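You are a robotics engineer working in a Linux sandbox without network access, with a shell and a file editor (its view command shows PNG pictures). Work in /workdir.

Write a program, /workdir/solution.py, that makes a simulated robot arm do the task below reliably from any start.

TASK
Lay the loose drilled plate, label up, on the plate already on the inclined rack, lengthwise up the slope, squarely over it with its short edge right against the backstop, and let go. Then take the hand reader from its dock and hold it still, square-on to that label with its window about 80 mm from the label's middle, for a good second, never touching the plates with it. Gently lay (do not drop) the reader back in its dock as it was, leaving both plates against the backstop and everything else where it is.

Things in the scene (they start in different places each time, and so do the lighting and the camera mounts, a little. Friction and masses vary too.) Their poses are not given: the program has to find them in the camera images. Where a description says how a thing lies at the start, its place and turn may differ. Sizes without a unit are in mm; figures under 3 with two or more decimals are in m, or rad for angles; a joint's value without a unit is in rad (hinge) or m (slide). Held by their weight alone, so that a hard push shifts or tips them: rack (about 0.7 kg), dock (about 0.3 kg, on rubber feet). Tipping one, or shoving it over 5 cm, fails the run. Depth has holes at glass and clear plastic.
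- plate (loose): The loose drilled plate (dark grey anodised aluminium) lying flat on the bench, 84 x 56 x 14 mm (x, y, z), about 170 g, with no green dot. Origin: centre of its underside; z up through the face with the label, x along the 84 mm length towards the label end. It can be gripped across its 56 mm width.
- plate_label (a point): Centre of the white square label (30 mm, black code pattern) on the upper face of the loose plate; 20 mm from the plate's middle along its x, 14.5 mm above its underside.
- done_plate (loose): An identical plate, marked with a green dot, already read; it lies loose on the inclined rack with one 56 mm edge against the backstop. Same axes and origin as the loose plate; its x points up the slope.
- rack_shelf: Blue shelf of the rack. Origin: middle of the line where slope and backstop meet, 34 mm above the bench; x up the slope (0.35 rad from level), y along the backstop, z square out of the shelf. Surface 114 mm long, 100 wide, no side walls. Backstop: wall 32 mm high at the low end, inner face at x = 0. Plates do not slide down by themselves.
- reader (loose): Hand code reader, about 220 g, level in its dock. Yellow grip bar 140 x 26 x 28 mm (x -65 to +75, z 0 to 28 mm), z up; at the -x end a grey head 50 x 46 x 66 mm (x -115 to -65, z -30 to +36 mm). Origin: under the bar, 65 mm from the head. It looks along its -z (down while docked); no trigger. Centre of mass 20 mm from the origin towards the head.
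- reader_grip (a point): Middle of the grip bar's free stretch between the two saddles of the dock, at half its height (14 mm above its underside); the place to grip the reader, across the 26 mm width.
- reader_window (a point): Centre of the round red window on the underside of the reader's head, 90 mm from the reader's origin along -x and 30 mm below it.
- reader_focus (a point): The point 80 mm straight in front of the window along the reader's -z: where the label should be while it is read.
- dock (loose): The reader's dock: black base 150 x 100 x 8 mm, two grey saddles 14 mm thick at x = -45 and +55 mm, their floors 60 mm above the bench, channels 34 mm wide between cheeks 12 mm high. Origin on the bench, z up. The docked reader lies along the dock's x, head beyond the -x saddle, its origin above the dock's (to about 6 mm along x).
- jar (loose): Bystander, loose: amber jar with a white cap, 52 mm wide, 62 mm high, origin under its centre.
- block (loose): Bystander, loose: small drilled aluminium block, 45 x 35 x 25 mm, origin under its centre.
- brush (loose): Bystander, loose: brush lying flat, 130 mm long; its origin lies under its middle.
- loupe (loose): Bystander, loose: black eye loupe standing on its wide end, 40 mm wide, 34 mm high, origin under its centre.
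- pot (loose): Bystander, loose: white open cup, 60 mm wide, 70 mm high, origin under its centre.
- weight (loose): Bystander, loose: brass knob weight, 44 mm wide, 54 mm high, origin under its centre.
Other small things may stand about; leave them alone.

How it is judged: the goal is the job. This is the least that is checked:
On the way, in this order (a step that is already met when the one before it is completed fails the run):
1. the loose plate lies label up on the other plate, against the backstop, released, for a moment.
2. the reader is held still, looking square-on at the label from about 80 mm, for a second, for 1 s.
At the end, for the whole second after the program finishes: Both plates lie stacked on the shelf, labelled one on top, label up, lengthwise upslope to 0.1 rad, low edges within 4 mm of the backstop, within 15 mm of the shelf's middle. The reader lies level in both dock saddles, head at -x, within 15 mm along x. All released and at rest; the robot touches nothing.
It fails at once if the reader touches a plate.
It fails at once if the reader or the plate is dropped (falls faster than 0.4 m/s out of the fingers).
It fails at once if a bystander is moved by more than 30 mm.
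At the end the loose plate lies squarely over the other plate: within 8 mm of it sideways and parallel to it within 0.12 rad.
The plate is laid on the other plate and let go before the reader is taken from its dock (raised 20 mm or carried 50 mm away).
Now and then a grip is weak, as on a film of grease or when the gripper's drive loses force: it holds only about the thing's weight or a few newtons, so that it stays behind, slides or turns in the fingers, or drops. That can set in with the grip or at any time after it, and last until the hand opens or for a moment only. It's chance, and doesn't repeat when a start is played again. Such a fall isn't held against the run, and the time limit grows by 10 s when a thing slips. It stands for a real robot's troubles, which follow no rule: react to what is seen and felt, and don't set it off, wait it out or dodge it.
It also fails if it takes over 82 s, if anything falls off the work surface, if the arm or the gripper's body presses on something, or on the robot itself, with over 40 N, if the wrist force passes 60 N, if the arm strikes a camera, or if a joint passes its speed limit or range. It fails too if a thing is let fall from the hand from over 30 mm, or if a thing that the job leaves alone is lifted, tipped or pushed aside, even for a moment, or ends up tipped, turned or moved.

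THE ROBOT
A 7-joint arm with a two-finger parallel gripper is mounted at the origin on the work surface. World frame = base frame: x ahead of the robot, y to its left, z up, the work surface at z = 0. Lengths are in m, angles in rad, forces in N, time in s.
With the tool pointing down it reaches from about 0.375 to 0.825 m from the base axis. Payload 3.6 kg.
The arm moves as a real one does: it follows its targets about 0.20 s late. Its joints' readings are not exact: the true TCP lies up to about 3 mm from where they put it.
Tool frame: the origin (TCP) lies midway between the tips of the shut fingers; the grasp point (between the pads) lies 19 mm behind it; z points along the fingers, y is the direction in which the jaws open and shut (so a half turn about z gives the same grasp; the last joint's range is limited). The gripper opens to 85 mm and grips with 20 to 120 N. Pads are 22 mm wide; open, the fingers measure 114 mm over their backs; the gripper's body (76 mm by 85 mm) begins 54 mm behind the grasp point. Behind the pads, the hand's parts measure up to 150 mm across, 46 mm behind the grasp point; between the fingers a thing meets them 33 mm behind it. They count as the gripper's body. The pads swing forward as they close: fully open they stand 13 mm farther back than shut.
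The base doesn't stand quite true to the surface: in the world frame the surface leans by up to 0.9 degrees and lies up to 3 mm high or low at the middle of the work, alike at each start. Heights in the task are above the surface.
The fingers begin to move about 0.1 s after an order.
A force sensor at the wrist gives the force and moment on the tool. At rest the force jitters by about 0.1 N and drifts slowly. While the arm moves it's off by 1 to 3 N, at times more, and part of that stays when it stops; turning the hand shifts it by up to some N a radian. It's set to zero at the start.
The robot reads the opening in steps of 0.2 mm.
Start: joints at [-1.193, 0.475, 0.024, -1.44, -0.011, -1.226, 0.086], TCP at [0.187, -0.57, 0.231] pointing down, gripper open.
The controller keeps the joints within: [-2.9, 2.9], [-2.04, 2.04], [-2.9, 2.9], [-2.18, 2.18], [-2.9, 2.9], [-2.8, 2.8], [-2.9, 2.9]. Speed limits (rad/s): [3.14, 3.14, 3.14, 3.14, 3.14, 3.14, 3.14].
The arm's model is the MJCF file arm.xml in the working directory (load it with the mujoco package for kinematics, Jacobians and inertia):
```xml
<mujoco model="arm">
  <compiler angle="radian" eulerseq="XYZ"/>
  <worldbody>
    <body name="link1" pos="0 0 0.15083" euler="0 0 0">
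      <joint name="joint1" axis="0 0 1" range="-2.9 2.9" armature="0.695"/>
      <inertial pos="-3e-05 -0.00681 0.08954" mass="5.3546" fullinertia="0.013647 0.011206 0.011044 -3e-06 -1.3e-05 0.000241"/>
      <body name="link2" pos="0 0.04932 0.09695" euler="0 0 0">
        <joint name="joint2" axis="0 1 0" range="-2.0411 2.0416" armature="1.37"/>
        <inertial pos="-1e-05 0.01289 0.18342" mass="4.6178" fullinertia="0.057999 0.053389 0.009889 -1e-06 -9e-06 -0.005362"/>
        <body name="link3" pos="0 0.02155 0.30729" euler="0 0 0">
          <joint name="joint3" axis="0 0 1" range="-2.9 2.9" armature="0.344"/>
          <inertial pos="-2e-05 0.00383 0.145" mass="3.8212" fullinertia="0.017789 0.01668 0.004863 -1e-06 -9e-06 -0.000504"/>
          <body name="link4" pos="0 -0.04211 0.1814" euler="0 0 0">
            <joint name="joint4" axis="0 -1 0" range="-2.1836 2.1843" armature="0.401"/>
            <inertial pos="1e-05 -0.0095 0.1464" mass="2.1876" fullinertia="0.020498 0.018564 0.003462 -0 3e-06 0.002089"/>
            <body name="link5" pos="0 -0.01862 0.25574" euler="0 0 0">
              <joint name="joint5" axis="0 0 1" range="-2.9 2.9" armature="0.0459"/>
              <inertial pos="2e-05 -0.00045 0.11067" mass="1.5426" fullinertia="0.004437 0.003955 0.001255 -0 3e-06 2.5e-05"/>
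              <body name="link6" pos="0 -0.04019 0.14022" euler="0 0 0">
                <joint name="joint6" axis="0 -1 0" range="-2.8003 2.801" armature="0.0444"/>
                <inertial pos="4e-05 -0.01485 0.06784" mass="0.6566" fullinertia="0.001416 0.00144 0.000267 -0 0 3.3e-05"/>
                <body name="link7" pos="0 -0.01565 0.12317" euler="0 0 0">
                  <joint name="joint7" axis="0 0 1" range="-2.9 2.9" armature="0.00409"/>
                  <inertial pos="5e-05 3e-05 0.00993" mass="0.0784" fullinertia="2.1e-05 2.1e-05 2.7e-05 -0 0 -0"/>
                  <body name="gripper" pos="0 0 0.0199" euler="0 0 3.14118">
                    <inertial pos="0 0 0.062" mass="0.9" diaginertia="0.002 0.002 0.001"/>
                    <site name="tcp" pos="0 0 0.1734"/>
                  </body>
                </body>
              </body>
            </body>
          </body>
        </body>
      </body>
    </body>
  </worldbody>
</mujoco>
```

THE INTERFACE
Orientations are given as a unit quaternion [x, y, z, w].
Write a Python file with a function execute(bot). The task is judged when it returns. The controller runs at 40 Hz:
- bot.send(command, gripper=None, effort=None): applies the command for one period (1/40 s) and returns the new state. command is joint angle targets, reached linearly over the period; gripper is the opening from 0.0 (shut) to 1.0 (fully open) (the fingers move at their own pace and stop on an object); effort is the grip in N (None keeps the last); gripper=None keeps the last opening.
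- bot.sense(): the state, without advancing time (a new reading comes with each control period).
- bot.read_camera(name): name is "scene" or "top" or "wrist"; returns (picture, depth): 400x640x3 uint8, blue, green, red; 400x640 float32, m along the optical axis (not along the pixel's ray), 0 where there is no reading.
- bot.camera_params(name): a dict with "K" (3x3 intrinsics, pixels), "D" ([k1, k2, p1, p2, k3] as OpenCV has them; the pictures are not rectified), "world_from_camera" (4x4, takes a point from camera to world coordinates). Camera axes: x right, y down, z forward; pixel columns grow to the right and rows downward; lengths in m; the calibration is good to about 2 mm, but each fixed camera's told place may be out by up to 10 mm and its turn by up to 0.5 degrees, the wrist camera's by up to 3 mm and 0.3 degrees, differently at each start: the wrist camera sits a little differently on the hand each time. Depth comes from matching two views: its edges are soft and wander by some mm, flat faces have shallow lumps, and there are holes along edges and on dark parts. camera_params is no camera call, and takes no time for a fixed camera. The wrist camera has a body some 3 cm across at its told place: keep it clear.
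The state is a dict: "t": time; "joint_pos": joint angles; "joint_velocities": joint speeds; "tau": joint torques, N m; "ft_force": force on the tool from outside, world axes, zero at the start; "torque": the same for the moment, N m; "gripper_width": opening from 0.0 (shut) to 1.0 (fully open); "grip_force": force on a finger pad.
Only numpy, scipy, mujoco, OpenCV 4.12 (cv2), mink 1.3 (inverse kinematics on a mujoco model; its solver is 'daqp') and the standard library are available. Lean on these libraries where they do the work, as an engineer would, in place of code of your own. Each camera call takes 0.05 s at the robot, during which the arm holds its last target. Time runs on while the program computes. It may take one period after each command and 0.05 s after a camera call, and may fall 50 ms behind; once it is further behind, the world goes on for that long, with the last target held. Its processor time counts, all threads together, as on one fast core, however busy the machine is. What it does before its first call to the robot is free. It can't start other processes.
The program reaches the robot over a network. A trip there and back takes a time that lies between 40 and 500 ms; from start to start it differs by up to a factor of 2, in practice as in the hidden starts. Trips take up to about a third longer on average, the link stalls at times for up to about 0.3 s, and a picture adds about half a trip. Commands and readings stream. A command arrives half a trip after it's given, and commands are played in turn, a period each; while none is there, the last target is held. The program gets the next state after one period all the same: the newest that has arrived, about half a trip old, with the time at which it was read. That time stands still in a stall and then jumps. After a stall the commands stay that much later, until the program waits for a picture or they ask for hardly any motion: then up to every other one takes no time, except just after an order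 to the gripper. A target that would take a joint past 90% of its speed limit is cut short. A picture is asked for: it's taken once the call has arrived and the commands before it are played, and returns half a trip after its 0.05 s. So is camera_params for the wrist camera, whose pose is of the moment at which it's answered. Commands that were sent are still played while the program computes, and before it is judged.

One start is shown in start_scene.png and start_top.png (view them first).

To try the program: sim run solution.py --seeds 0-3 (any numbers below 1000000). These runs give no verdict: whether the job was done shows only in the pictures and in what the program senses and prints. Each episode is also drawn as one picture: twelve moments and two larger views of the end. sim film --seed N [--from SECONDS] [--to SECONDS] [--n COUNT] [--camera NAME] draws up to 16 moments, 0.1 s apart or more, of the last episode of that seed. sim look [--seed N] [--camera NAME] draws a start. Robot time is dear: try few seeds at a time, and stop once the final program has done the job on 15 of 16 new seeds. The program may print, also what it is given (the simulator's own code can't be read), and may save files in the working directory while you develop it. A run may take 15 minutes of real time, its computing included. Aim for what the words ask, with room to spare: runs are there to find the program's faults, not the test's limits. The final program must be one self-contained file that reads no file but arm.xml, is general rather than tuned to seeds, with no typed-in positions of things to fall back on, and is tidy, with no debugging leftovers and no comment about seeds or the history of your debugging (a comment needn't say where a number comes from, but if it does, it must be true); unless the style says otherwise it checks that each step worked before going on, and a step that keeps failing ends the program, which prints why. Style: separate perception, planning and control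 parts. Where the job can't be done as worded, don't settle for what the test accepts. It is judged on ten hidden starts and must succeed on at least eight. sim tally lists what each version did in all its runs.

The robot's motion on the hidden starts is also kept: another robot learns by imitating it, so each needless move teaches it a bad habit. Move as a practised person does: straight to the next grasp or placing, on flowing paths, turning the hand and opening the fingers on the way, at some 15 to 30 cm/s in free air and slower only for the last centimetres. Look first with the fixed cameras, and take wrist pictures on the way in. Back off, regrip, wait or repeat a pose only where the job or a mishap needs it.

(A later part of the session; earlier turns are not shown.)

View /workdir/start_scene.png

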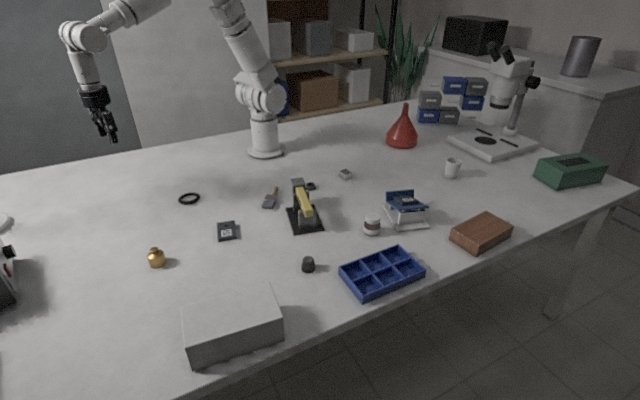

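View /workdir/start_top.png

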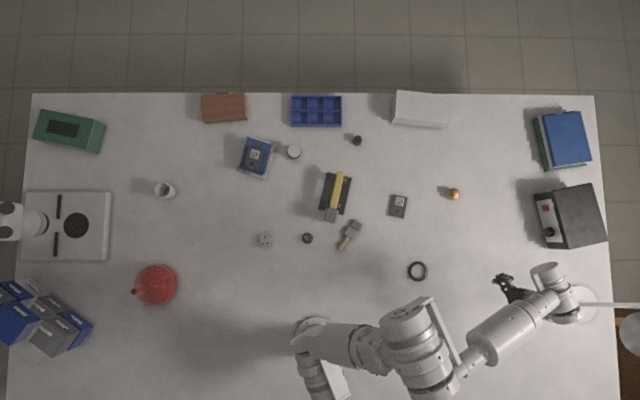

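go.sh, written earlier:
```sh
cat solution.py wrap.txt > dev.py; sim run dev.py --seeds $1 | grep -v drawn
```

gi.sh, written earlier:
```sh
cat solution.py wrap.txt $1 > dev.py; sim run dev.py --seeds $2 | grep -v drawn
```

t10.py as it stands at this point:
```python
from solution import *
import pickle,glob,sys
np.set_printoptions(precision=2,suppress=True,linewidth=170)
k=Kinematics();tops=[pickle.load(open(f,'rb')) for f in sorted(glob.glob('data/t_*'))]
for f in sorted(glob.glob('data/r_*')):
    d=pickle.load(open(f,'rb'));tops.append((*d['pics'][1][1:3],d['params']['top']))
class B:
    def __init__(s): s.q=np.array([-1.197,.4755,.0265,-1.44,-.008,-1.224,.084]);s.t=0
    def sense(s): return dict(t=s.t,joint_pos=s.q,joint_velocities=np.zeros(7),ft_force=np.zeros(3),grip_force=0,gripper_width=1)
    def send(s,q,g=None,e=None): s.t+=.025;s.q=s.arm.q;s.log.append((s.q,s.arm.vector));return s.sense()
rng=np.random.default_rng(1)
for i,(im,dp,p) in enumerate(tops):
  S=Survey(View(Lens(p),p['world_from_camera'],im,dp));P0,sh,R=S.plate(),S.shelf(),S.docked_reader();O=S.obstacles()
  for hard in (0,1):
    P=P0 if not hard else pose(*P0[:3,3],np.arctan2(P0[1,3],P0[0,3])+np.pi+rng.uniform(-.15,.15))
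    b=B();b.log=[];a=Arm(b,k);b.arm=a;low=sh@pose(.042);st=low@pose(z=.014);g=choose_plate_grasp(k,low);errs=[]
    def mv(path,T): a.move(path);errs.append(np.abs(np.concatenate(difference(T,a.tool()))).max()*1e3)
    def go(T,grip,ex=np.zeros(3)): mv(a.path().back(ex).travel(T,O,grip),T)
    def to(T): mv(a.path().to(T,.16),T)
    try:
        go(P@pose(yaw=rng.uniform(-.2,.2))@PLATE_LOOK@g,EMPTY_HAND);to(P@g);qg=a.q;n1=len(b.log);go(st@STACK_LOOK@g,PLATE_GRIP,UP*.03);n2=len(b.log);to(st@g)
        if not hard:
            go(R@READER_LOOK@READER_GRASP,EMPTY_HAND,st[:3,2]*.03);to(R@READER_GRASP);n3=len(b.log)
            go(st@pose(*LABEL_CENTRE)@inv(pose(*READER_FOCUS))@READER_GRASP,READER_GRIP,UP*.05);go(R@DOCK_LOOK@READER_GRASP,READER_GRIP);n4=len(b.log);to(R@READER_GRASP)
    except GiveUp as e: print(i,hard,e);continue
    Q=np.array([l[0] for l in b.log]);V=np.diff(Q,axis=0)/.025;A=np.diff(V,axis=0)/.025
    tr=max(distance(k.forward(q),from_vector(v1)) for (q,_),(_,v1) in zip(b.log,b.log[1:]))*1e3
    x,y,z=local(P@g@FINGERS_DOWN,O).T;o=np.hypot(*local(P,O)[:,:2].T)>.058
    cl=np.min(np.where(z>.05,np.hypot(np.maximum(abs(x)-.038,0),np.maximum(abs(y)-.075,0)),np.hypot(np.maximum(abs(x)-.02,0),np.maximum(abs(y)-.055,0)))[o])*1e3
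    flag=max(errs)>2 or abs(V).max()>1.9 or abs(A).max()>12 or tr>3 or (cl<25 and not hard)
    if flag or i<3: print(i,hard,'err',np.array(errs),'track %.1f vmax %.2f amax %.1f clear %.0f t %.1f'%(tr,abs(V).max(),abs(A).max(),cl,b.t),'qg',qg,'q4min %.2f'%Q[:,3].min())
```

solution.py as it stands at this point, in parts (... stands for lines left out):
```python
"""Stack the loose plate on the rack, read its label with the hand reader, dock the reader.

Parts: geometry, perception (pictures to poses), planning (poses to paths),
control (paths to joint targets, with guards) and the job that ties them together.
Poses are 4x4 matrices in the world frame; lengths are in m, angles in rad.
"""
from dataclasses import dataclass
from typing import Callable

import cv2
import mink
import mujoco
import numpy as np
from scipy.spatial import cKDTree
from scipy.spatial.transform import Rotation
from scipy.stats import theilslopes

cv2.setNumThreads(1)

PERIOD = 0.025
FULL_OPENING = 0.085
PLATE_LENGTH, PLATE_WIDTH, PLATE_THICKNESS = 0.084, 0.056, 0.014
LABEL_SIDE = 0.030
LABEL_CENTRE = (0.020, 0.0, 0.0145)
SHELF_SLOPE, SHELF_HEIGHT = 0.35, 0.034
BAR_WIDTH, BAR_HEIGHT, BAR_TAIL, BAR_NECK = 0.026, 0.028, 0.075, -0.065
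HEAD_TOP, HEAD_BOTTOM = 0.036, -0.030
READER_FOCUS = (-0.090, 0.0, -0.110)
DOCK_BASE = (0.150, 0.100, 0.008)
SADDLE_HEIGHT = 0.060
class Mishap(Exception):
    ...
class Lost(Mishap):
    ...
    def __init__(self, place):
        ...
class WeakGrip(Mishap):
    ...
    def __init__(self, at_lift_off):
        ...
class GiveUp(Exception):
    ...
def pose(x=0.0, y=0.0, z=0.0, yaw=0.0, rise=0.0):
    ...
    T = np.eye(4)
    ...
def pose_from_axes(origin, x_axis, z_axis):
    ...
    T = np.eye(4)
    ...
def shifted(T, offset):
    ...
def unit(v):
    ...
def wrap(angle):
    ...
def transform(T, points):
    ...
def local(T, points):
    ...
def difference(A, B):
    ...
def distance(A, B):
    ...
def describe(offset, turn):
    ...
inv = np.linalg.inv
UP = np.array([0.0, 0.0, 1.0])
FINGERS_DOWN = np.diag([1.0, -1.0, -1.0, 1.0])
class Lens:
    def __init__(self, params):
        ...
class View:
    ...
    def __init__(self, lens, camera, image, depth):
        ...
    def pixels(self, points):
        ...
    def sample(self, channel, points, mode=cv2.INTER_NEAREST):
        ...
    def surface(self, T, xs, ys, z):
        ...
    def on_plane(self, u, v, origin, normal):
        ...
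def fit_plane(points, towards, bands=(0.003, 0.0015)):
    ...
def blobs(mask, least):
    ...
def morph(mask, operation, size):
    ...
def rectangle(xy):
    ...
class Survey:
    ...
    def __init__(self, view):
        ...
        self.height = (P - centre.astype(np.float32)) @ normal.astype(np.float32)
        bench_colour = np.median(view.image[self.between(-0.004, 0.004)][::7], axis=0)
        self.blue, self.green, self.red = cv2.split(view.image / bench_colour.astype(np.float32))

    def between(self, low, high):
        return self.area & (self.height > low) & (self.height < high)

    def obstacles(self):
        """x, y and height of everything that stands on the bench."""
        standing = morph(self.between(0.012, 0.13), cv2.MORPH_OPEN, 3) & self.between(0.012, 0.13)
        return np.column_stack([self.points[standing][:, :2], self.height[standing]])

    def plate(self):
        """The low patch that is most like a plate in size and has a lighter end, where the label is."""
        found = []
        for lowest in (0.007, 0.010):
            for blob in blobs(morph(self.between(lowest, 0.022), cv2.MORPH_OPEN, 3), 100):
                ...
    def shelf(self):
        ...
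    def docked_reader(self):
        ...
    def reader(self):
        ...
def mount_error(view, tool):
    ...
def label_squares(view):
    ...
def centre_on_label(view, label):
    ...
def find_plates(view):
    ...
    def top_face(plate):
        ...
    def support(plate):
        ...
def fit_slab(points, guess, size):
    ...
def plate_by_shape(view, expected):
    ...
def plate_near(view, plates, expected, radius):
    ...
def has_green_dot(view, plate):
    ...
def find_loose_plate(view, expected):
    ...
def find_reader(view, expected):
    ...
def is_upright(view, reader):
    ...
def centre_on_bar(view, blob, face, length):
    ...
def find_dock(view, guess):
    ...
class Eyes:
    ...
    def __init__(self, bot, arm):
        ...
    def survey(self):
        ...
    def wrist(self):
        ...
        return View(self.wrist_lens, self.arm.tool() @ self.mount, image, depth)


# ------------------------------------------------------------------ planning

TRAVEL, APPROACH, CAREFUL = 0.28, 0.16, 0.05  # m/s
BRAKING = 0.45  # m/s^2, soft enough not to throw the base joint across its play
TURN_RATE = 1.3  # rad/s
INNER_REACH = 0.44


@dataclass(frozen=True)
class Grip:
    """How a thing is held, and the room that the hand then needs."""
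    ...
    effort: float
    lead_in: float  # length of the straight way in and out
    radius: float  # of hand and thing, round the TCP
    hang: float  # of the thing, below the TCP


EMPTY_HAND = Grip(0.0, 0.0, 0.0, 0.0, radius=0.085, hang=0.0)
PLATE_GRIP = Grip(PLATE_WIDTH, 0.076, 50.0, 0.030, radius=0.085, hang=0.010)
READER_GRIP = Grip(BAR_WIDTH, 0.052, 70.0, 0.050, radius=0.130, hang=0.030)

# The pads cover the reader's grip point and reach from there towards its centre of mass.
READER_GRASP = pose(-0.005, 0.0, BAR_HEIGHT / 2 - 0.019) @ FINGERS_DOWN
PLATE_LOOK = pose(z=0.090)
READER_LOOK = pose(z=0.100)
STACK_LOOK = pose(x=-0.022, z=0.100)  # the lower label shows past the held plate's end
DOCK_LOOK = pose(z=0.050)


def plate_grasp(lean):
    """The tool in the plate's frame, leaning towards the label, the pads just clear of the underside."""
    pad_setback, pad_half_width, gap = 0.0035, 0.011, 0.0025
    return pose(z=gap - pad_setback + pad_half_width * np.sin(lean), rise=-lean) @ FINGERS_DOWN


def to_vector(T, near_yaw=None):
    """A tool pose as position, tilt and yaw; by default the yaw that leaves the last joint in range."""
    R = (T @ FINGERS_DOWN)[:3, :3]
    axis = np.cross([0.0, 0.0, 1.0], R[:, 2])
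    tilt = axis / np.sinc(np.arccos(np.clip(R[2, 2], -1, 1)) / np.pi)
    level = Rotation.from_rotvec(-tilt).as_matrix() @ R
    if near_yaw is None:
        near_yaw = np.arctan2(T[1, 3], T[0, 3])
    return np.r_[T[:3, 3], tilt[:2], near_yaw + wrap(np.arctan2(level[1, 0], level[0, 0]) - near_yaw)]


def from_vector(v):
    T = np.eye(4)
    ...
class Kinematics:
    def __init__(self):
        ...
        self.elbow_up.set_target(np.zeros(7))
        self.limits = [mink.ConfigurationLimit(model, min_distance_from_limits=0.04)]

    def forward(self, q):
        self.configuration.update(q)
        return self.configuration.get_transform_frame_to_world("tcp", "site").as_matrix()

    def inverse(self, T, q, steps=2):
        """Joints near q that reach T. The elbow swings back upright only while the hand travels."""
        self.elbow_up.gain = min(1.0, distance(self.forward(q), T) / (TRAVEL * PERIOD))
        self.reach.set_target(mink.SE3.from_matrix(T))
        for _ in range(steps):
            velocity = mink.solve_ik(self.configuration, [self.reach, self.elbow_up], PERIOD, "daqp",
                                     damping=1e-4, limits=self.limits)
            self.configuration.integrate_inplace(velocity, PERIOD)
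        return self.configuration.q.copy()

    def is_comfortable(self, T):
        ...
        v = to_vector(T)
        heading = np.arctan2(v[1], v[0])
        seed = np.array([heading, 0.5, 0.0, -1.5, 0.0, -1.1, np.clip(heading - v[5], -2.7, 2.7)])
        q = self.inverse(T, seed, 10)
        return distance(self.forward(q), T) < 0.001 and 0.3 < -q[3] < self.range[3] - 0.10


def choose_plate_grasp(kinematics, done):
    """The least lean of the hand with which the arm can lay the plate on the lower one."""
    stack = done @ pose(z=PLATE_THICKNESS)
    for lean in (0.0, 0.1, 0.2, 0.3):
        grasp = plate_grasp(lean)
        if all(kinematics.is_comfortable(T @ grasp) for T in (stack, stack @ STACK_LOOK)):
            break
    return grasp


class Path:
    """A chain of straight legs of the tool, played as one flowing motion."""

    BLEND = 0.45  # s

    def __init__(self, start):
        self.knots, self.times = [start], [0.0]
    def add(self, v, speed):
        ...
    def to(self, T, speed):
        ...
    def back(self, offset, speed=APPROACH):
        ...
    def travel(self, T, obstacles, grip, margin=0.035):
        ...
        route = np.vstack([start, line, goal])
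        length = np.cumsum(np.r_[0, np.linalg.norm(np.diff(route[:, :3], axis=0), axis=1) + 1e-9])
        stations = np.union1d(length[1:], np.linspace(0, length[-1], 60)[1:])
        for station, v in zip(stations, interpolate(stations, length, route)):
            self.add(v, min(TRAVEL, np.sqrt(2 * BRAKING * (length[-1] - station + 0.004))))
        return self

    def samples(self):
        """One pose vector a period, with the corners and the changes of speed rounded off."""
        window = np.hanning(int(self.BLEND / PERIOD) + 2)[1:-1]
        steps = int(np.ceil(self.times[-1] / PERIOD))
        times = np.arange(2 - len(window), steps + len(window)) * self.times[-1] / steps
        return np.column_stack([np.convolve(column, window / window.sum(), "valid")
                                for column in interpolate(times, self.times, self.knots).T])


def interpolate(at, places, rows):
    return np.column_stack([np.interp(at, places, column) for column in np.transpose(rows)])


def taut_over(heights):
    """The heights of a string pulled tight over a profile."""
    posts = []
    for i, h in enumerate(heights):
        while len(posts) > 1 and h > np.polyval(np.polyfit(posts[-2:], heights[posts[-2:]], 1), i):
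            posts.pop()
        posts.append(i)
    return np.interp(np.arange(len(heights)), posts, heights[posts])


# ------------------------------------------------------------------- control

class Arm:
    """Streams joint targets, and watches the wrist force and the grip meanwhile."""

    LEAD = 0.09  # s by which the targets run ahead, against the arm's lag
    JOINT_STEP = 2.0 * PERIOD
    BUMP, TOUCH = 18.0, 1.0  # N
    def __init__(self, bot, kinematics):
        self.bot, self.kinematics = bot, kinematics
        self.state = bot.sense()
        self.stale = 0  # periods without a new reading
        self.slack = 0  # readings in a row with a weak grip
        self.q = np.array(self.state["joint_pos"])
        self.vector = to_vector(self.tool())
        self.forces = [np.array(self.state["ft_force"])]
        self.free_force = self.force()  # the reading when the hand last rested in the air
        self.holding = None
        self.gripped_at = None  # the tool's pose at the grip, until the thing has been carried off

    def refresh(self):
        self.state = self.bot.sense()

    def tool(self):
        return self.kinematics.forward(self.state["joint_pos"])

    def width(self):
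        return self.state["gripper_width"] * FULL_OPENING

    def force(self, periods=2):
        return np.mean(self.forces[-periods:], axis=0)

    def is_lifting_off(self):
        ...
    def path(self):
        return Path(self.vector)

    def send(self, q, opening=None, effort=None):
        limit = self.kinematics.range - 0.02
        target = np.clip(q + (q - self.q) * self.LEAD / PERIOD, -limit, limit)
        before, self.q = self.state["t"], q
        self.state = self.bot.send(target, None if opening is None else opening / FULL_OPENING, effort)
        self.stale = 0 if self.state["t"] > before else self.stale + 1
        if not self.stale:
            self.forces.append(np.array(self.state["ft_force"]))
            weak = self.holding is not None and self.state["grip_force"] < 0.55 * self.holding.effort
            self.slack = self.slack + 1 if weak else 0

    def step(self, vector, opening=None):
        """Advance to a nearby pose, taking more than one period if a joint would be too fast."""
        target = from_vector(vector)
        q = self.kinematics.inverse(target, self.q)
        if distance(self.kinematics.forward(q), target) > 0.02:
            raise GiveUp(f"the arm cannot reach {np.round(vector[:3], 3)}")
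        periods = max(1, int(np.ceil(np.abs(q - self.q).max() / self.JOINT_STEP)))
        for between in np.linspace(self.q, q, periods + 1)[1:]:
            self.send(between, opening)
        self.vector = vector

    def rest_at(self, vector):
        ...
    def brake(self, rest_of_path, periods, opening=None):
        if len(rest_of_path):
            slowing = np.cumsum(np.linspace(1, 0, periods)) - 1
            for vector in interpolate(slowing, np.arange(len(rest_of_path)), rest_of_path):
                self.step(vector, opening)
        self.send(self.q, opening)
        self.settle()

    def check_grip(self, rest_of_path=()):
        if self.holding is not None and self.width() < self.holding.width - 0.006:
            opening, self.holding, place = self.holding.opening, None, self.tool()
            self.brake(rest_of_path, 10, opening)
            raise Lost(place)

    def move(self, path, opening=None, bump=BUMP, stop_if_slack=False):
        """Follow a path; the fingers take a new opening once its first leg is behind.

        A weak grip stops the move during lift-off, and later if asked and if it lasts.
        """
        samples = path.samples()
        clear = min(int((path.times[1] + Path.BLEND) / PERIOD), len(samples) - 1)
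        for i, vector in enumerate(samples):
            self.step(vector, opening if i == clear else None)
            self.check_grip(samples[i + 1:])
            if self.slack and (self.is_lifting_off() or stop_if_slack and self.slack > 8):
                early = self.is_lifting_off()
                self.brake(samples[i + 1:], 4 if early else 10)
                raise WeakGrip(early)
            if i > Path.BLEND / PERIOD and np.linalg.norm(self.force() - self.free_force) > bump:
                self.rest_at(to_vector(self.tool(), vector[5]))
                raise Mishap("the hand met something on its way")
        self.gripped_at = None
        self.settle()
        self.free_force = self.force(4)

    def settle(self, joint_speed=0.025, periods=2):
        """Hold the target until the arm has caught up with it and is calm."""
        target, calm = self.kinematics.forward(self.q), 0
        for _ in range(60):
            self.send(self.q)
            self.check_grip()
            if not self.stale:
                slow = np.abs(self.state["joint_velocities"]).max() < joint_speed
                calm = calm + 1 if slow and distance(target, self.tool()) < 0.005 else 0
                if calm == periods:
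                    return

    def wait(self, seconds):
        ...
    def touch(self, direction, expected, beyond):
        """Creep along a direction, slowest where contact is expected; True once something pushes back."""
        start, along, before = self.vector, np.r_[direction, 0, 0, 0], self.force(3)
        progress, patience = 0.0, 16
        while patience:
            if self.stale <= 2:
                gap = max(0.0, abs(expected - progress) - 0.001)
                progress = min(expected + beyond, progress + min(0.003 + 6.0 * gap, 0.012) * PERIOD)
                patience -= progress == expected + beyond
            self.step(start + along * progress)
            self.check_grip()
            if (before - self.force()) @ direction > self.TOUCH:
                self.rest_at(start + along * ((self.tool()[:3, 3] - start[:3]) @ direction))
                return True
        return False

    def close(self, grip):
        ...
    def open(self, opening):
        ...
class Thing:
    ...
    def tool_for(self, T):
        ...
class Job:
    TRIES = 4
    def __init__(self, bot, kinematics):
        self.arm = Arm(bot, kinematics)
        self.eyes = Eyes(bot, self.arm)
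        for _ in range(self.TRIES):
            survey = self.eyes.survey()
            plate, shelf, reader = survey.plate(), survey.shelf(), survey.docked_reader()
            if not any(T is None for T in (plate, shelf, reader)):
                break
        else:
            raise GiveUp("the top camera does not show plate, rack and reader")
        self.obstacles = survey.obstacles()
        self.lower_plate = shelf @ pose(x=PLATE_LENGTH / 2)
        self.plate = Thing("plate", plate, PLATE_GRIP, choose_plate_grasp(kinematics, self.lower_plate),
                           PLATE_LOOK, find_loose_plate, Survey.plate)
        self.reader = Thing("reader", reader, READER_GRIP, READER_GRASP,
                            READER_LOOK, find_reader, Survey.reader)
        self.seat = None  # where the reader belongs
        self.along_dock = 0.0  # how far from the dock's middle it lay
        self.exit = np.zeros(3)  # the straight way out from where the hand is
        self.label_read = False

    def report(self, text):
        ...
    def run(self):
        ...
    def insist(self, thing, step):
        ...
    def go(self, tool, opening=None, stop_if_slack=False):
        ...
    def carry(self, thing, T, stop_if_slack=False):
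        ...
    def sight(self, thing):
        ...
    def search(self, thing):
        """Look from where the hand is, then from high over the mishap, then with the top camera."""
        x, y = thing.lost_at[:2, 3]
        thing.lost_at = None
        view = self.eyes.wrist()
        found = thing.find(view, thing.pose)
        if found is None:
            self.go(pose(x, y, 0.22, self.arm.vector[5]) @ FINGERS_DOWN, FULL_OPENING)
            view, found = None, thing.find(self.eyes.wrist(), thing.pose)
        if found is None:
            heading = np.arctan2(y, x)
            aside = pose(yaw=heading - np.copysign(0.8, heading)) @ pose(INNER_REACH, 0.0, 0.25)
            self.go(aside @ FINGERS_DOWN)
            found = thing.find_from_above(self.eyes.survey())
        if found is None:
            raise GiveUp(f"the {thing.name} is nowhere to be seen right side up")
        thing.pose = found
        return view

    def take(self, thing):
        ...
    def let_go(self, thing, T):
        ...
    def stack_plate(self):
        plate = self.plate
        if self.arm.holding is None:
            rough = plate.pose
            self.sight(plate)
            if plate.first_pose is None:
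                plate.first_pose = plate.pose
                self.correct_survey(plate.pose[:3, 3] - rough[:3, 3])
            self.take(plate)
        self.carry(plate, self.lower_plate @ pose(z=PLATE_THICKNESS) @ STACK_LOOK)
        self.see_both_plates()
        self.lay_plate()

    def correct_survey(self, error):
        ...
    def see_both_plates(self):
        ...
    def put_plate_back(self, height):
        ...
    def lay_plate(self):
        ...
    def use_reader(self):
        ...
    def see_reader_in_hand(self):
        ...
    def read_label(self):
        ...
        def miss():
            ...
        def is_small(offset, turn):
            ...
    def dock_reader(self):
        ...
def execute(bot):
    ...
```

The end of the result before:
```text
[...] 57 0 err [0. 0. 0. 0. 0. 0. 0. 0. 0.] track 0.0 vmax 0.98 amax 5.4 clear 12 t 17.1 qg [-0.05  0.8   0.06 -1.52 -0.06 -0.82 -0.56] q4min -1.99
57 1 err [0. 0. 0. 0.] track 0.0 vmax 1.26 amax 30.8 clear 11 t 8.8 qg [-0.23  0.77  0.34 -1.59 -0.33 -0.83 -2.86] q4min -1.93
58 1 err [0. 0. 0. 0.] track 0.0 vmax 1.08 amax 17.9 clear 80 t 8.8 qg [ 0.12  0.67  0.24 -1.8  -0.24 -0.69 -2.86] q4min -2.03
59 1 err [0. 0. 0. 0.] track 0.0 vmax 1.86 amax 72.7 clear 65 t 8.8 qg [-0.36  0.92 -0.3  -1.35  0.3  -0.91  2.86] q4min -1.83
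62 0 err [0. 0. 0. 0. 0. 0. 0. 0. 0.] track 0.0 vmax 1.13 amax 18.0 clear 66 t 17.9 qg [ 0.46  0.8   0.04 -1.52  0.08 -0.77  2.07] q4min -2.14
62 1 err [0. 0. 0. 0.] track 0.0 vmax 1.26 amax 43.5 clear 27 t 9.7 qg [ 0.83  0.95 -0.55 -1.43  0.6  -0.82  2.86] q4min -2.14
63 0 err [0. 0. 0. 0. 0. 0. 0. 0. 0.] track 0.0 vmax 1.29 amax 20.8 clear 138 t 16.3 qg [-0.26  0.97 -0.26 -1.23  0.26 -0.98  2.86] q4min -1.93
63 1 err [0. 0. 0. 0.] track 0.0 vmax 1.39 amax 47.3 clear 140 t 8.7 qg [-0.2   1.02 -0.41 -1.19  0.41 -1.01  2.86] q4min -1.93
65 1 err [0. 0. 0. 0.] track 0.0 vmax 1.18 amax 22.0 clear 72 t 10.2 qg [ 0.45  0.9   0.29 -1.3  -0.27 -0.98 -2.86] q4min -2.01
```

```bash
cd /workdir; python - <<'E'
s=open('solution.py').read()
def rep(a,b):
    global s
    assert s.count(a)==1,(s.count(a),a)
    s=s.replace(a,b)
i=s.index("    def samples(self):");j=s.index("def interpolate(")
s=s[:i]+'''    def joints(self, kinematics, q):
        """Joint angles for each period, from q on, with the corners and the changes of speed rounded off."""
        times, dt = np.linspace(0, self.times[-1], int(self.times[-1] / 0.05) + 2, retstep=True)
        route = [q]
        for vector in interpolate(times[1:], self.times, self.knots):
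            target = from_vector(vector)
            route.append(kinematics.inverse(target, route[-1]))
            if distance(kinematics.forward(route[-1]), target) > 0.02:
                raise GiveUp(f"the arm cannot reach {np.round(vector[:3], 3)}")
        times[1:] = np.cumsum(np.maximum(dt, np.abs(np.diff(route, axis=0)).max(1) / JOINT_RATE))
        window = np.hanning(int(self.BLEND / PERIOD) + 2)[1:-1]
        steps = int(np.ceil(times[-1] / PERIOD))
        ticks = np.arange(2 - len(window), steps + len(window)) * times[-1] / steps
        return np.column_stack([np.convolve(column, window / window.sum(), "valid")
                                for column in interpolate(ticks, times, route).T])


'''+s[j:]
rep("TURN_RATE = 1.3  # rad/s","TURN_RATE, JOINT_RATE = 1.3, 1.5  # rad/s")
rep("def inverse(self, T, q, steps=2):","def inverse(self, T, q, steps=3):")
rep("    JOINT_STEP = 2.0 * PERIOD\n","")
rep("        self.vector = to_vector(self.tool())\n","        self.yaw = to_vector(self.tool())[5]  # of the target, counted through whole turns\n")
rep('''        return Path(self.vector)
''','''        return Path(to_vector(self.target(), self.yaw))
''')
rep('''    def width(self):''','''    def target(self):
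        return self.kinematics.forward(self.q)

    def width(self):''')
rep('''        before, self.q = self.state["t"], q
''','''        before, self.q = self.state["t"], q
        self.yaw = to_vector(self.target(), self.yaw)[5]
''')
i=s.index("    def step(self, vector");j=s.index("    def check_grip(")
s=s[:i]+'''    def rest_at(self, q):
        """Pull the target back to where a contact was felt, which takes the pressure off it."""
        self.q = np.array(q)
        self.send(self.q)

    def brake(self, rest_of_path, periods, opening=None):
        if len(rest_of_path):
            slowing = np.cumsum(np.linspace(1, 0, periods)) - 1
            for q in interpolate(slowing, np.arange(len(rest_of_path)), rest_of_path):
                self.send(q, opening)
        self.send(self.q, opening)
        self.settle()

'''+s[j:]
rep("samples = path.samples()","samples = path.joints(self.kinematics, self.q)")
rep('''        for i, vector in enumerate(samples):
            self.step(vector, opening''','''        for i, q in enumerate(samples):
            self.send(q, opening''')
rep("self.rest_at(to_vector(self.tool(), vector[5]))",'self.rest_at(self.state["joint_pos"])')
rep("target, calm = self.kinematics.forward(self.q), 0","target, calm = self.target(), 0")
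rep('''        start, along, before = self.vector, np.r_[direction, 0, 0, 0], self.force(3)
        progress, patience = 0.0, 16
''','''        start, before = self.target(), self.force(3)

        def joints_at(progress):
            return self.kinematics.inverse(shifted(start, direction * progress), self.q)

        progress, patience = 0.0, 16
''')
rep("self.step(start + along * progress)","self.send(joints_at(progress))")
rep("self.rest_at(start + along * ((self.tool()[:3, 3] - start[:3]) @ direction))","self.rest_at(joints_at((self.tool() - start)[:3, 3] @ direction))")
rep("self.arm.vector[5]","self.arm.yaw")
open('solution.py','w').write(s)
t=open('t10.py').read().replace("s.arm.vector","0").replace("tr=max(distance(k.forward(q),from_vector(v1)) for (q,_),(_,v1) in zip(b.log,b.log[1:]))*1e3","tr=0").replace("abs(A).max()>12","abs(A).max()>9")
t=t.replace("def mv(path,T): a.move(path);","def mv(path,T): t0=time.time();path.joints(k,a.q);TT.append(time.time()-t0);a.move(path);").replace("rng=np","import time;TT=[];rng=np")+"print('plan time',max(TT))\n"
open('t10.py','w').write(t)
E
python t10.py; python - <<'E'
import sys;sys.path.insert(0,'/workdir')
from solution import *
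import pickle,glob
tops=[pickle.load(open(f,'rb')) for f in sorted(glob.glob('data/t_*'))];o=[]
for i in (34,26,5,32,23):
    im,dp,p=tops[i];v=View(Lens(p),p['world_from_camera'],im,dp);T=Survey(v).plate();g=np.linspace(.15,-.15,300);X,Y=np.meshgrid(g,g,indexing='ij')
    t=v.sample(im,transform(T,np.dstack([X,Y,0*X+.055])),cv2.INTER_LINEAR);cv2.rectangle(t,(75,132),(225,168),(0,0,255));o.append(t)
cv2.imwrite('m.png',np.hstack(o))
E
```

View /workdir/m.png

```text
0 0 err [0. 0. 0. 0. 0. 0. 0. 0. 0.] track 0.0 vmax 0.64 amax 3.6 clear 73 t 16.5 qg [-0.38  0.89  0.04 -1.33 -0.03 -0.92 -0.48] q4min -1.77
0 1 err [0.02 0.07 0.   0.  ] track 0.0 vmax 1.33 amax 5.5 clear 63 t 8.7 qg [-0.68  0.86  0.53 -1.47 -0.49 -0.95 -2.86] q4min -1.73
1 0 err [0.   0.   0.01 0.02 0.   0.   0.   0.   0.  ] track 0.0 vmax 1.17 amax 4.3 clear 144 t 18.2 qg [ 0.47  0.88 -0.   -1.35  0.   -0.91  1.42] q4min -1.99
1 1 err [0.01 0.03 0.01 0.02] track 0.0 vmax 1.03 amax 3.9 clear 106 t 10.1 qg [ 0.34  0.85  0.23 -1.42 -0.22 -0.9  -2.86] q4min -2.02
2 0 err [0.   0.   0.01 0.01 0.   0.   0.   0.   0.  ] track 0.0 vmax 1.06 amax 3.8 clear 23 t 17.0 qg [-0.2   0.69 -0.03 -1.79  0.03 -0.66  2.  ] q4min -1.91
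2 1 err [0.02 0.02 0.01 0.02] track 0.0 vmax 1.39 amax 5.0 clear 28 t 9.2 qg [-0.36  0.65  0.2  -1.86 -0.19 -0.65 -2.86] q4min -1.87
5 0 err [0.   0.   0.01 0.02 0.   0.   0.   0.   0.  ] track 0.0 vmax 1.27 amax 4.3 clear 14 t 15.0 qg [-0.27  0.6  -0.01 -1.99  0.01 -0.56  2.19] q4min -2.07
15 0 err [0.   0.   0.01 0.02 0.   0.   0.   0.   0.  ] track 0.0 vmax 1.33 amax 3.6 clear 18 t 18.1 qg [ 0.51  0.64  0.03 -1.89 -0.03 -0.62  1.46] q4min -2.04
17 0 err [0.   0.   0.01 0.03 0.   0.   0.01 0.   0.  ] track 0.0 vmax 1.49 amax 5.3 clear 19 t 17.9 qg [-0.18  0.75 -0.   -1.64  0.   -0.75  1.19] q4min -2.05
23 0 err [0.   0.   0.01 0.02 0.   0.   0.   0.   0.  ] track 0.0 vmax 1.10 amax 4.5 clear 18 t 19.8 qg [ 0.15  0.79  0.05 -1.55 -0.05 -0.8  -2.53] q4min -2.07
24 0 err [0. 0. 0. 0. 0. 0. 0. 0. 0.] track 0.0 vmax 0.68 amax 4.2 clear 20 t 15.6 qg [-0.23  0.88 -0.   -1.35  0.   -0.91  0.66] q4min -1.86
26 0 err [0.   0.   0.01 0.02 0.   0.   0.   0.   0.  ] track 0.0 vmax 0.97 amax 5.0 clear 7 t 15.9 qg [ 0.38  0.84  0.03 -1.44 -0.03 -0.87 -0.69] q4min -2.11
28 0 err [0. 0. 0. 0. 0. 0. 0. 0. 0.] track 0.0 vmax 0.86 amax 3.6 clear 17 t 17.8 qg [ 0.72  0.79  0.01 -1.55 -0.01 -0.8   1.44] q4min -2.03
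34 0 err [0.   0.   0.01 0.02 0.   0.   0.   0.   0.  ] track 0.0 vmax 1.13 amax 4.7 clear 0 t 16.9 qg [ 0.3   0.9   0.02 -1.31 -0.02 -0.93 -0.67] q4min -1.91
57 0 err [0.   0.   0.   0.01 0.   0.   0.   0.   0.  ] track 0.0 vmax 0.96 amax 5.3 clear 12 t 17.1 qg [-0.04  0.81  0.05 -1.51 -0.05 -0.83 -0.57] q4min -2.00
plan time 0.02385544776916504
```

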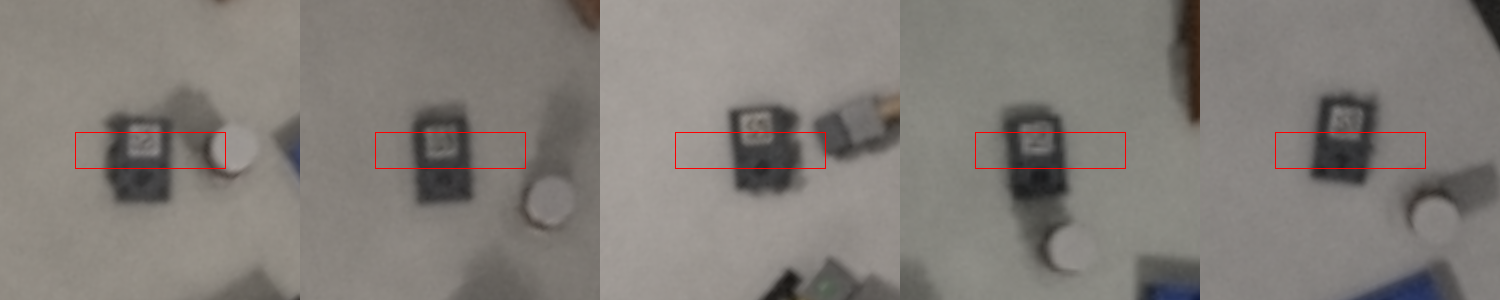

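```bash
cd /workdir; python - <<'E'
from solution import *
import pickle
np.set_printoptions(precision=0,suppress=True,linewidth=170)
k=Kinematics();d=pickle.load(open('data/r_92991.pkl','rb'));lens=Lens(d['params']['wrist']);M=inv(k.forward(d['pics'][0][3]['joint_pos']))@d['params']['wrist']['world_from_camera']
for i in (0,2,3):
    n,im,dp,s=d['pics'][i];v=View(lens,M,im,dp);P=v.points[v.valid&(dp<.17)]*1e3;P=P[abs(P[:,1])>31];print('opening',s['gripper_width']*85)
    for z in range(0,95,6):
        Q=P[(-P[:,2]>z)&(-P[:,2]<z+6)]
        if len(Q)>30:
            ym=np.percentile(abs(Q[:,1]),99);print(z,'ymax %.0f'%ym,'xmax %.0f'%np.percentile(Q[:,0],98),'xmax outer %.0f'%np.percentile(Q[abs(Q[:,1])>ym-8,0],95))
E
```

```text
opening 85.01194379391102
0 ymax 118 xmax 5 xmax outer -33
6 ymax 132 xmax 9 xmax outer -40
12 ymax 90 xmax 12 xmax outer -25
18 ymax 86 xmax 13 xmax outer -15
24 ymax 86 xmax 13 xmax outer -11
30 ymax 75 xmax 13 xmax outer -4
36 ymax 85 xmax 13 xmax outer -3
42 ymax 82 xmax 13 xmax outer 3
48 ymax 81 xmax 13 xmax outer 8
54 ymax 79 xmax 15 xmax outer 12
60 ymax 75 xmax 15 xmax outer 15
66 ymax 75 xmax 16 xmax outer 15
72 ymax 73 xmax 19 xmax outer 14
78 ymax 43 xmax 19 xmax outer 19
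opening 75.92669789227166
0 ymax 90 xmax 7 xmax outer -28
6 ymax 105 xmax 10 xmax outer -25
12 ymax 84 xmax 13 xmax outer -17
18 ymax 70 xmax 13 xmax outer -7
24 ymax 74 xmax 13 xmax outer -9
30 ymax 77 xmax 13 xmax outer -4
36 ymax 80 xmax 13 xmax outer 0
42 ymax 76 xmax 13 xmax outer 6
48 ymax 88 xmax 15 xmax outer 1
54 ymax 74 xmax 15 xmax outer 14
60 ymax 71 xmax 15 xmax outer 15
66 ymax 72 xmax 18 xmax outer 14
72 ymax 70 xmax 19 xmax outer 14
78 ymax 39 xmax 19 xmax outer 19
opening 53.862529274004686
0 ymax 66 xmax 39 xmax outer -22
6 ymax 100 xmax 13 xmax outer -35
12 ymax 80 xmax 13 xmax outer -15
18 ymax 87 xmax 13 xmax outer -16
24 ymax 85 xmax 13 xmax outer -10
30 ymax 86 xmax 13 xmax outer -9
36 ymax 85 xmax 13 xmax outer -9
42 ymax 80 xmax 15 xmax outer 1
48 ymax 65 xmax 15 xmax outer 14
54 ymax 62 xmax 15 xmax outer 15
60 ymax 64 xmax 14 xmax outer 14
66 ymax 65 xmax 18 xmax outer 14
72 ymax 64 xmax 18 xmax outer 14
```

```bash
cd /workdir; python - <<'E'
s=open('solution.py').read()
def rep(a,b):
    global s
    assert s.count(a)==1,(s.count(a),a)
    s=s.replace(a,b)
rep("PLATE_WIDTH, 0.076,","PLATE_WIDTH, 0.072,")
rep("STACK_LOOK = pose(x=-0.022, z=0.100)  # the lower label shows past the held plate's end\n","")
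i=s.index("def plate_grasp(");j=s.index("def to_vector(")
s=s[:i]+'''def hand_outline(opening):
    """Points on the undersides of the fingers, the knuckles, the body and the camera, in the tool frame."""
    def sheet(x0, x1, y0, y1, behind):
        xs, ys = np.linspace(x0, x1, 4), np.linspace(y0, y1, 4)
        return [(x, side * y, -behind) for x in xs for y in ys for side in (-1, 1)]

    back = opening / 2 + 0.0145
    return np.array(sheet(-0.012, 0.012, opening / 2, back, 0.004)
                    + sheet(-0.016, 0.016, back, back + 0.022, 0.050)
                    + sheet(-0.038, 0.038, 0.0, 0.043, 0.073)
                    + sheet(0.065, 0.100, 0.0, 0.018, 0.125))


def plate_grasp(lean, shift):
    """The tool in the plate's frame, leaning towards the label, the pads just clear of the underside."""
    pad_setback, pad_half_width, gap = 0.0035, 0.011, 0.0025
    return pose(shift, 0.0, gap - pad_setback + pad_half_width * np.sin(lean), rise=-lean) @ FINGERS_DOWN


def stack_look(grasp):
    """Where to hold the plate, from the lower one, so that the lower label shows past its end."""
    return pose(-0.022 + min(grasp[0, 3], 0.0), 0.0, PLATE_THICKNESS + 0.100)


'''+s[j:]
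i=s.index("def choose_plate_grasp(");j=s.index("class Path:")
s=s[:i]+'''def choose_plate_grasp(kinematics, plate, lower_plate, obstacles):
    """The plainest grasp that clears the plate's neighbours and lets the arm lay it on the lower one."""
    near = obstacles[np.linalg.norm(obstacles[:, :2] - plate[:2, 3], axis=1) < 0.17]
    outline = hand_outline(PLATE_GRIP.opening)

    def room(grasp):
        hand = transform(plate @ grasp, outline)
        above = np.maximum(hand[:, 2:] - near[:, 2], 0)
        return np.hypot(cdist(hand[:, :2], near[:, :2]), above).min(initial=1.0)

    def can_lay(grasp):
        return all(kinematics.is_comfortable(lower_plate @ T @ grasp)
                   for T in (pose(z=PLATE_THICKNESS), stack_look(grasp)))

    options = sorted(product((0.0, 0.1, 0.2, 0.3, 0.45), (0.0, 0.018, -0.018)),
                     key=lambda option: option[0] + 12 * abs(option[1]))
    tight = []
    for grasp in (plate_grasp(*option) for option in options):
        if can_lay(grasp):
            if room(grasp) > 0.006:
                return grasp
            tight.append(grasp)
    if not tight:
        raise GiveUp("the arm cannot lay the plate on the rack")
    return max(tight, key=room)


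'''+s[j:]
rep("from typing","from itertools import product\nfrom typing")
rep("from scipy.spatial.transform","from scipy.spatial.distance import cdist\nfrom scipy.spatial.transform")
rep('''    def obstacles(self):
        """x, y and height of everything that stands on the bench."""
        standing = morph(self.between(0.012, 0.13), cv2.MORPH_OPEN, 3) & self.between(0.012, 0.13)
        return np.column_stack([self.points[standing][:, :2], self.height[standing]])
''','''    def obstacles(self, plate):
        """x, y and height of everything that stands on the bench, but for the loose plate."""
        standing = morph(self.between(0.012, 0.13), cv2.MORPH_OPEN, 3) & self.between(0.012, 0.13)
        points = np.column_stack([self.points[standing][:, :2], self.height[standing]])
        return points[np.any(np.abs(local(plate, points)) > [0.055, 0.040, 0.025], axis=1)]
''')
rep("survey.obstacles()","survey.obstacles(plate)")
rep('''        self.plate = Thing("plate", plate, PLATE_GRIP, choose_plate_grasp(kinematics, self.lower_plate),
                           PLATE_LOOK, find_loose_plate, Survey.plate)
        self.reader = Thing("reader", reader, READER_GRIP, READER_GRASP,
                            READER_LOOK, find_reader, Survey.reader)
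''','''        grasp = choose_plate_grasp(kinematics, plate, self.lower_plate, self.obstacles)
        self.plate = Thing("plate", plate, PLATE_GRIP, grasp, PLATE_LOOK, find_loose_plate, Survey.plate)
        self.reader = Thing("reader", reader, READER_GRIP, READER_GRASP, READER_LOOK, find_reader, Survey.reader)
''')
rep('''                self.correct_survey(plate.pose[:3, 3] - rough[:3, 3])
''','''                self.correct_survey(plate.pose[:3, 3] - rough[:3, 3])
            if plate.pose[2, 3] < PLATE_THICKNESS:
                plate.grasp = choose_plate_grasp(self.arm.kinematics, plate.pose, self.lower_plate, self.obstacles)
''')
rep("self.lower_plate @ pose(z=PLATE_THICKNESS) @ STACK_LOOK","self.lower_plate @ stack_look(plate.grasp)")
open('solution.py','w').write(s)
E
cat > t11.py <<'E'
from solution import *
import pickle,glob,time
k=Kinematics();tops=[(f,pickle.load(open(f,'rb'))) for f in sorted(glob.glob('data/t_*'))]
for f in sorted(glob.glob('data/r_*')):
    d=pickle.load(open(f,'rb'));tops.append((f,(*d['pics'][1][1:3],d['params']['top'])))
for i,(f,(im,dp,p)) in enumerate(tops):
    S=Survey(View(Lens(p),p['world_from_camera'],im,dp));P=S.plate();O=S.obstacles(P);t=time.time();g=choose_plate_grasp(k,P,S.shelf()@pose(.042),O);t=time.time()-t
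    h=transform(P@g,hand_outline(.072));r=np.hypot(cdist(h[:,:2],O[:,:2]),np.maximum(h[:,2:]-O[:,2],0)).min()
    if abs(g[0,2])+abs(g[0,3])>0 or r<.02 or i in(20,35): print(i,f,'lean %.2f shift %.3f room %.0f t %.3f'%(-np.arcsin(g[0,2]),g[0,3],r*1e3,t),p['world_from_camera'][0,3],P[:2,3])
E
python t11.py
# find which seeds those layouts are, from the free start pictures
for s in $(seq 100 139); do sim look --seed $s --camera top; done > looks.txt
python - <<'E'
import cv2,pickle,glob,numpy as np
L=[cv2.GaussianBlur(cv2.imread(l.split()[-1]),(5,5),0).astype(float) for l in open('looks.txt')]
F=sorted(glob.glob('data/t_*'))
for i in (34,20,35,11,15,10,6,26):
    im=cv2.GaussianBlur(pickle.load(open(F[i],'rb'))[0],(5,5),0);print(i,100+int(np.argmin([abs(l-im).mean() for l in L])))
E
```

```text
11 data/t_33528.pkl lean 0.20 shift 0.000 room 78 t 0.008 0.36335285827299496 [ 0.61948804 -0.22254688]
20 data/t_56432.pkl lean -0.00 shift 0.000 room 45 t 0.006 0.36564328392866 [0.56506592 0.09415185]
26 data/t_67126.pkl lean -0.00 shift 0.000 room 19 t 0.005 0.3567126219190578 [0.63464301 0.21405447]
34 data/t_84759.pkl lean 0.45 shift 0.018 room 4 t 0.033 0.3684759250918809 [0.6816756  0.17434497]
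35 data/t_86830.pkl lean -0.00 shift 0.000 room 125 t 0.005 0.36868304267166213 [0.50741913 0.06239398]
55 data/r_62896.pkl lean 0.20 shift 0.000 room 116 t 0.007 0.38628964607832905 [0.51496594 0.39625027]
62 data/r_86130.pkl lean 0.10 shift 0.000 room 42 t 0.007 0.3886130945210535 [0.58966406 0.28711063]
34 101
20 132
35 130
11 105
15 116
10 127
6 106
26 135
```

```bash
cd /workdir; bash go.sh 101,132,105,116,25; cp pics/$(ls -t pics | grep _101.png | head -1) f.png
cat > inj3.txt <<'E'
# grip the reader askew while the program believes the grip is as planned
_take=Job.take;_n=[0]
def _t(self,thing):
    if thing.name!='reader' or _n[0]: return _take(self,thing)
    _n[0]=1;g=thing.grasp;a=.3 if thing.pose[1,3]>0 else .55
    print('askew by',a)
    thing.grasp=pose(0.,0,.019)@pose(rise=-a)@pose(z=-.019)@FINGERS_DOWN
    _take(self,thing);thing.grasp=g;thing.in_hand=inv(g)
Job.take=_t
E
bash gi.sh inj3.txt 1,2
```

View /workdir/f.png

```text
seed 101: ran (29.63 s, 0.08 s of it while the program computed)
  peaks (forces smoothed over 0.04 s; joint_speed as a share of its limit): {'wrist_N': 8.64, 'joint_speed': 0.31}
  printed:
     13.7 s  backstop felt: True, lower plate felt: True
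     14.2 s  plate laid, off by [-0.  -0.1 -0.2] mm, [-0.002  0.009 -0.004] rad
     22.0 s  label read, focus off by [-0.4 -0.1  0.6] mm, [-0.     0.011  0.   ] rad
     26.3 s  saddles felt: True
     27.0 s  reader laid, off by [ 0.2  0.3 -0.1] mm, [0.001 0.011 0.005] rad
     28.2 s  done
    tag 84759
seed 132: ran (31.27 s, 0.05 s of it while the program computed)
  peaks (forces smoothed over 0.04 s; joint_speed as a share of its limit): {'wrist_N': 14.18, 'joint_speed': 0.38}
  printed:
     12.8 s  backstop felt: True, lower plate felt: True
     13.3 s  plate laid, off by [-0.8 -0.8  0.3] mm, [-0.002  0.008 -0.002] rad
     22.9 s  label read, focus off by [-1.  -0.1  0.6] mm, [ 0.     0.014 -0.   ] rad
     28.1 s  saddles felt: True
     28.8 s  reader laid, off by [-0.1  0.2 -0.2] mm, [0.    0.013 0.001] rad
     29.9 s  done
    tag 56432
seed 105: ran (26.05 s, 0.05 s of it while the program computed)
  peaks (forces smoothed over 0.04 s; joint_speed as a share of its limit): {'wrist_N': 11.94, 'joint_speed': 0.45}
  printed:
     10.6 s  backstop felt: True, lower plate felt: True
     11.4 s  plate laid, off by [1.  0.5 0.4] mm, [-0.001  0.003  0.   ] rad
     18.9 s  label read, focus off by [-1.1 -0.5  1.4] mm, [-0.     0.011 -0.   ] rad
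     22.9 s  saddles felt: True
     23.6 s  reader laid, off by [0.1 0.2 0.6] mm, [-0.002  0.01   0.004] rad
     24.7 s  done
    tag 33528
seed 116: ran (39.53 s, 0.06 s of it while the program computed)
  peaks (forces smoothed over 0.04 s; joint_speed as a share of its limit): {'wrist_N': 14.12, 'joint_speed': 0.43}
  printed:
     14.1 s  backstop felt: False, lower plate felt: True
     14.6 s  plate laid, off by [-4.1 -1.3  1.3] mm, [0.004 0.004 0.001] rad
     14.6 s  plate: it does not lie squarely against the backstop
     22.8 s  backstop felt: True, lower plate felt: True
     23.3 s  plate laid, off by [-1.7 -0.1  0.7] mm, [-0.002  0.002 -0.002] rad
     31.7 s  label read, focus off by [-1.6 -0.3  0.8] mm, [ 0.     0.006 -0.001] rad
     36.1 s  saddles felt: True
     37.0 s  reader laid, off by [0.1 0.  0.5] mm, [-0.     0.007 -0.002] rad
     38.1 s  done
    tag 46129
seed 25: ran (30.84 s, 0.12 s of it while the program computed)
  peaks (forces smoothed over 0.04 s; joint_speed as a share of its limit): {'wrist_N': 12.06, 'joint_speed': 0.48}
  printed:
     14.5 s  backstop felt: True, lower plate felt: True
     15.1 s  plate laid, off by [-1.4  0.   1.1] mm, [-0.004  0.005 -0.   ] rad
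     23.1 s  label read, focus off by [-0.4  0.1  0.7] mm, [ 0.     0.008 -0.   ] rad
     27.6 s  saddles felt: True
     28.3 s  reader laid, off by [-0.1 -0.1  0.3] mm, [0.006 0.008 0.003] rad
     29.4 s  done
    tag 21177
5 run
seed 1: stopped at 40.99 s: the force at the wrist passed 60 N (40.99 s)
  peaks (forces smoothed over 0.04 s; joint_speed as a share of its limit): {'wrist_N': 60.48, 'joint_speed': 0.48}
  printed:
      8.8 s  plate: the grip went slack
     16.5 s  backstop felt: True, lower plate felt: True
     17.0 s  plate laid, off by [-0.5  0.3  0.8] mm, [-0.006  0.007  0.   ] rad
    askew by 0.55
     27.7 s  label read, focus off by [ 0.2  0.2 -0.2] mm, [ 0. -0.  0.] rad
     30.2 s  reader: its bar is not in view
     34.6 s  saddles felt: True
     35.2 s  reader: it is not where it was laid
seed 2: ran (30.02 s)
  peaks (forces smoothed over 0.04 s; joint_speed as a share of its limit): {'wrist_N': 10.06, 'joint_speed': 0.46}
  printed:
     12.7 s  backstop felt: True, lower plate felt: True
     13.2 s  plate laid, off by [ 0.5 -1.   0.3] mm, [ 0.001  0.    -0.001] rad
    askew by 0.3
     22.8 s  label read, focus off by [-0.  -0.2 -0.2] mm, [-0.     0.    -0.001] rad
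     27.0 s  saddles felt: True
     27.6 s  reader laid, off by [-0.1  0.7  0.6] mm, [-0.003  0.011 -0.003] rad
     28.6 s  done
    tag 86163
2 run
```

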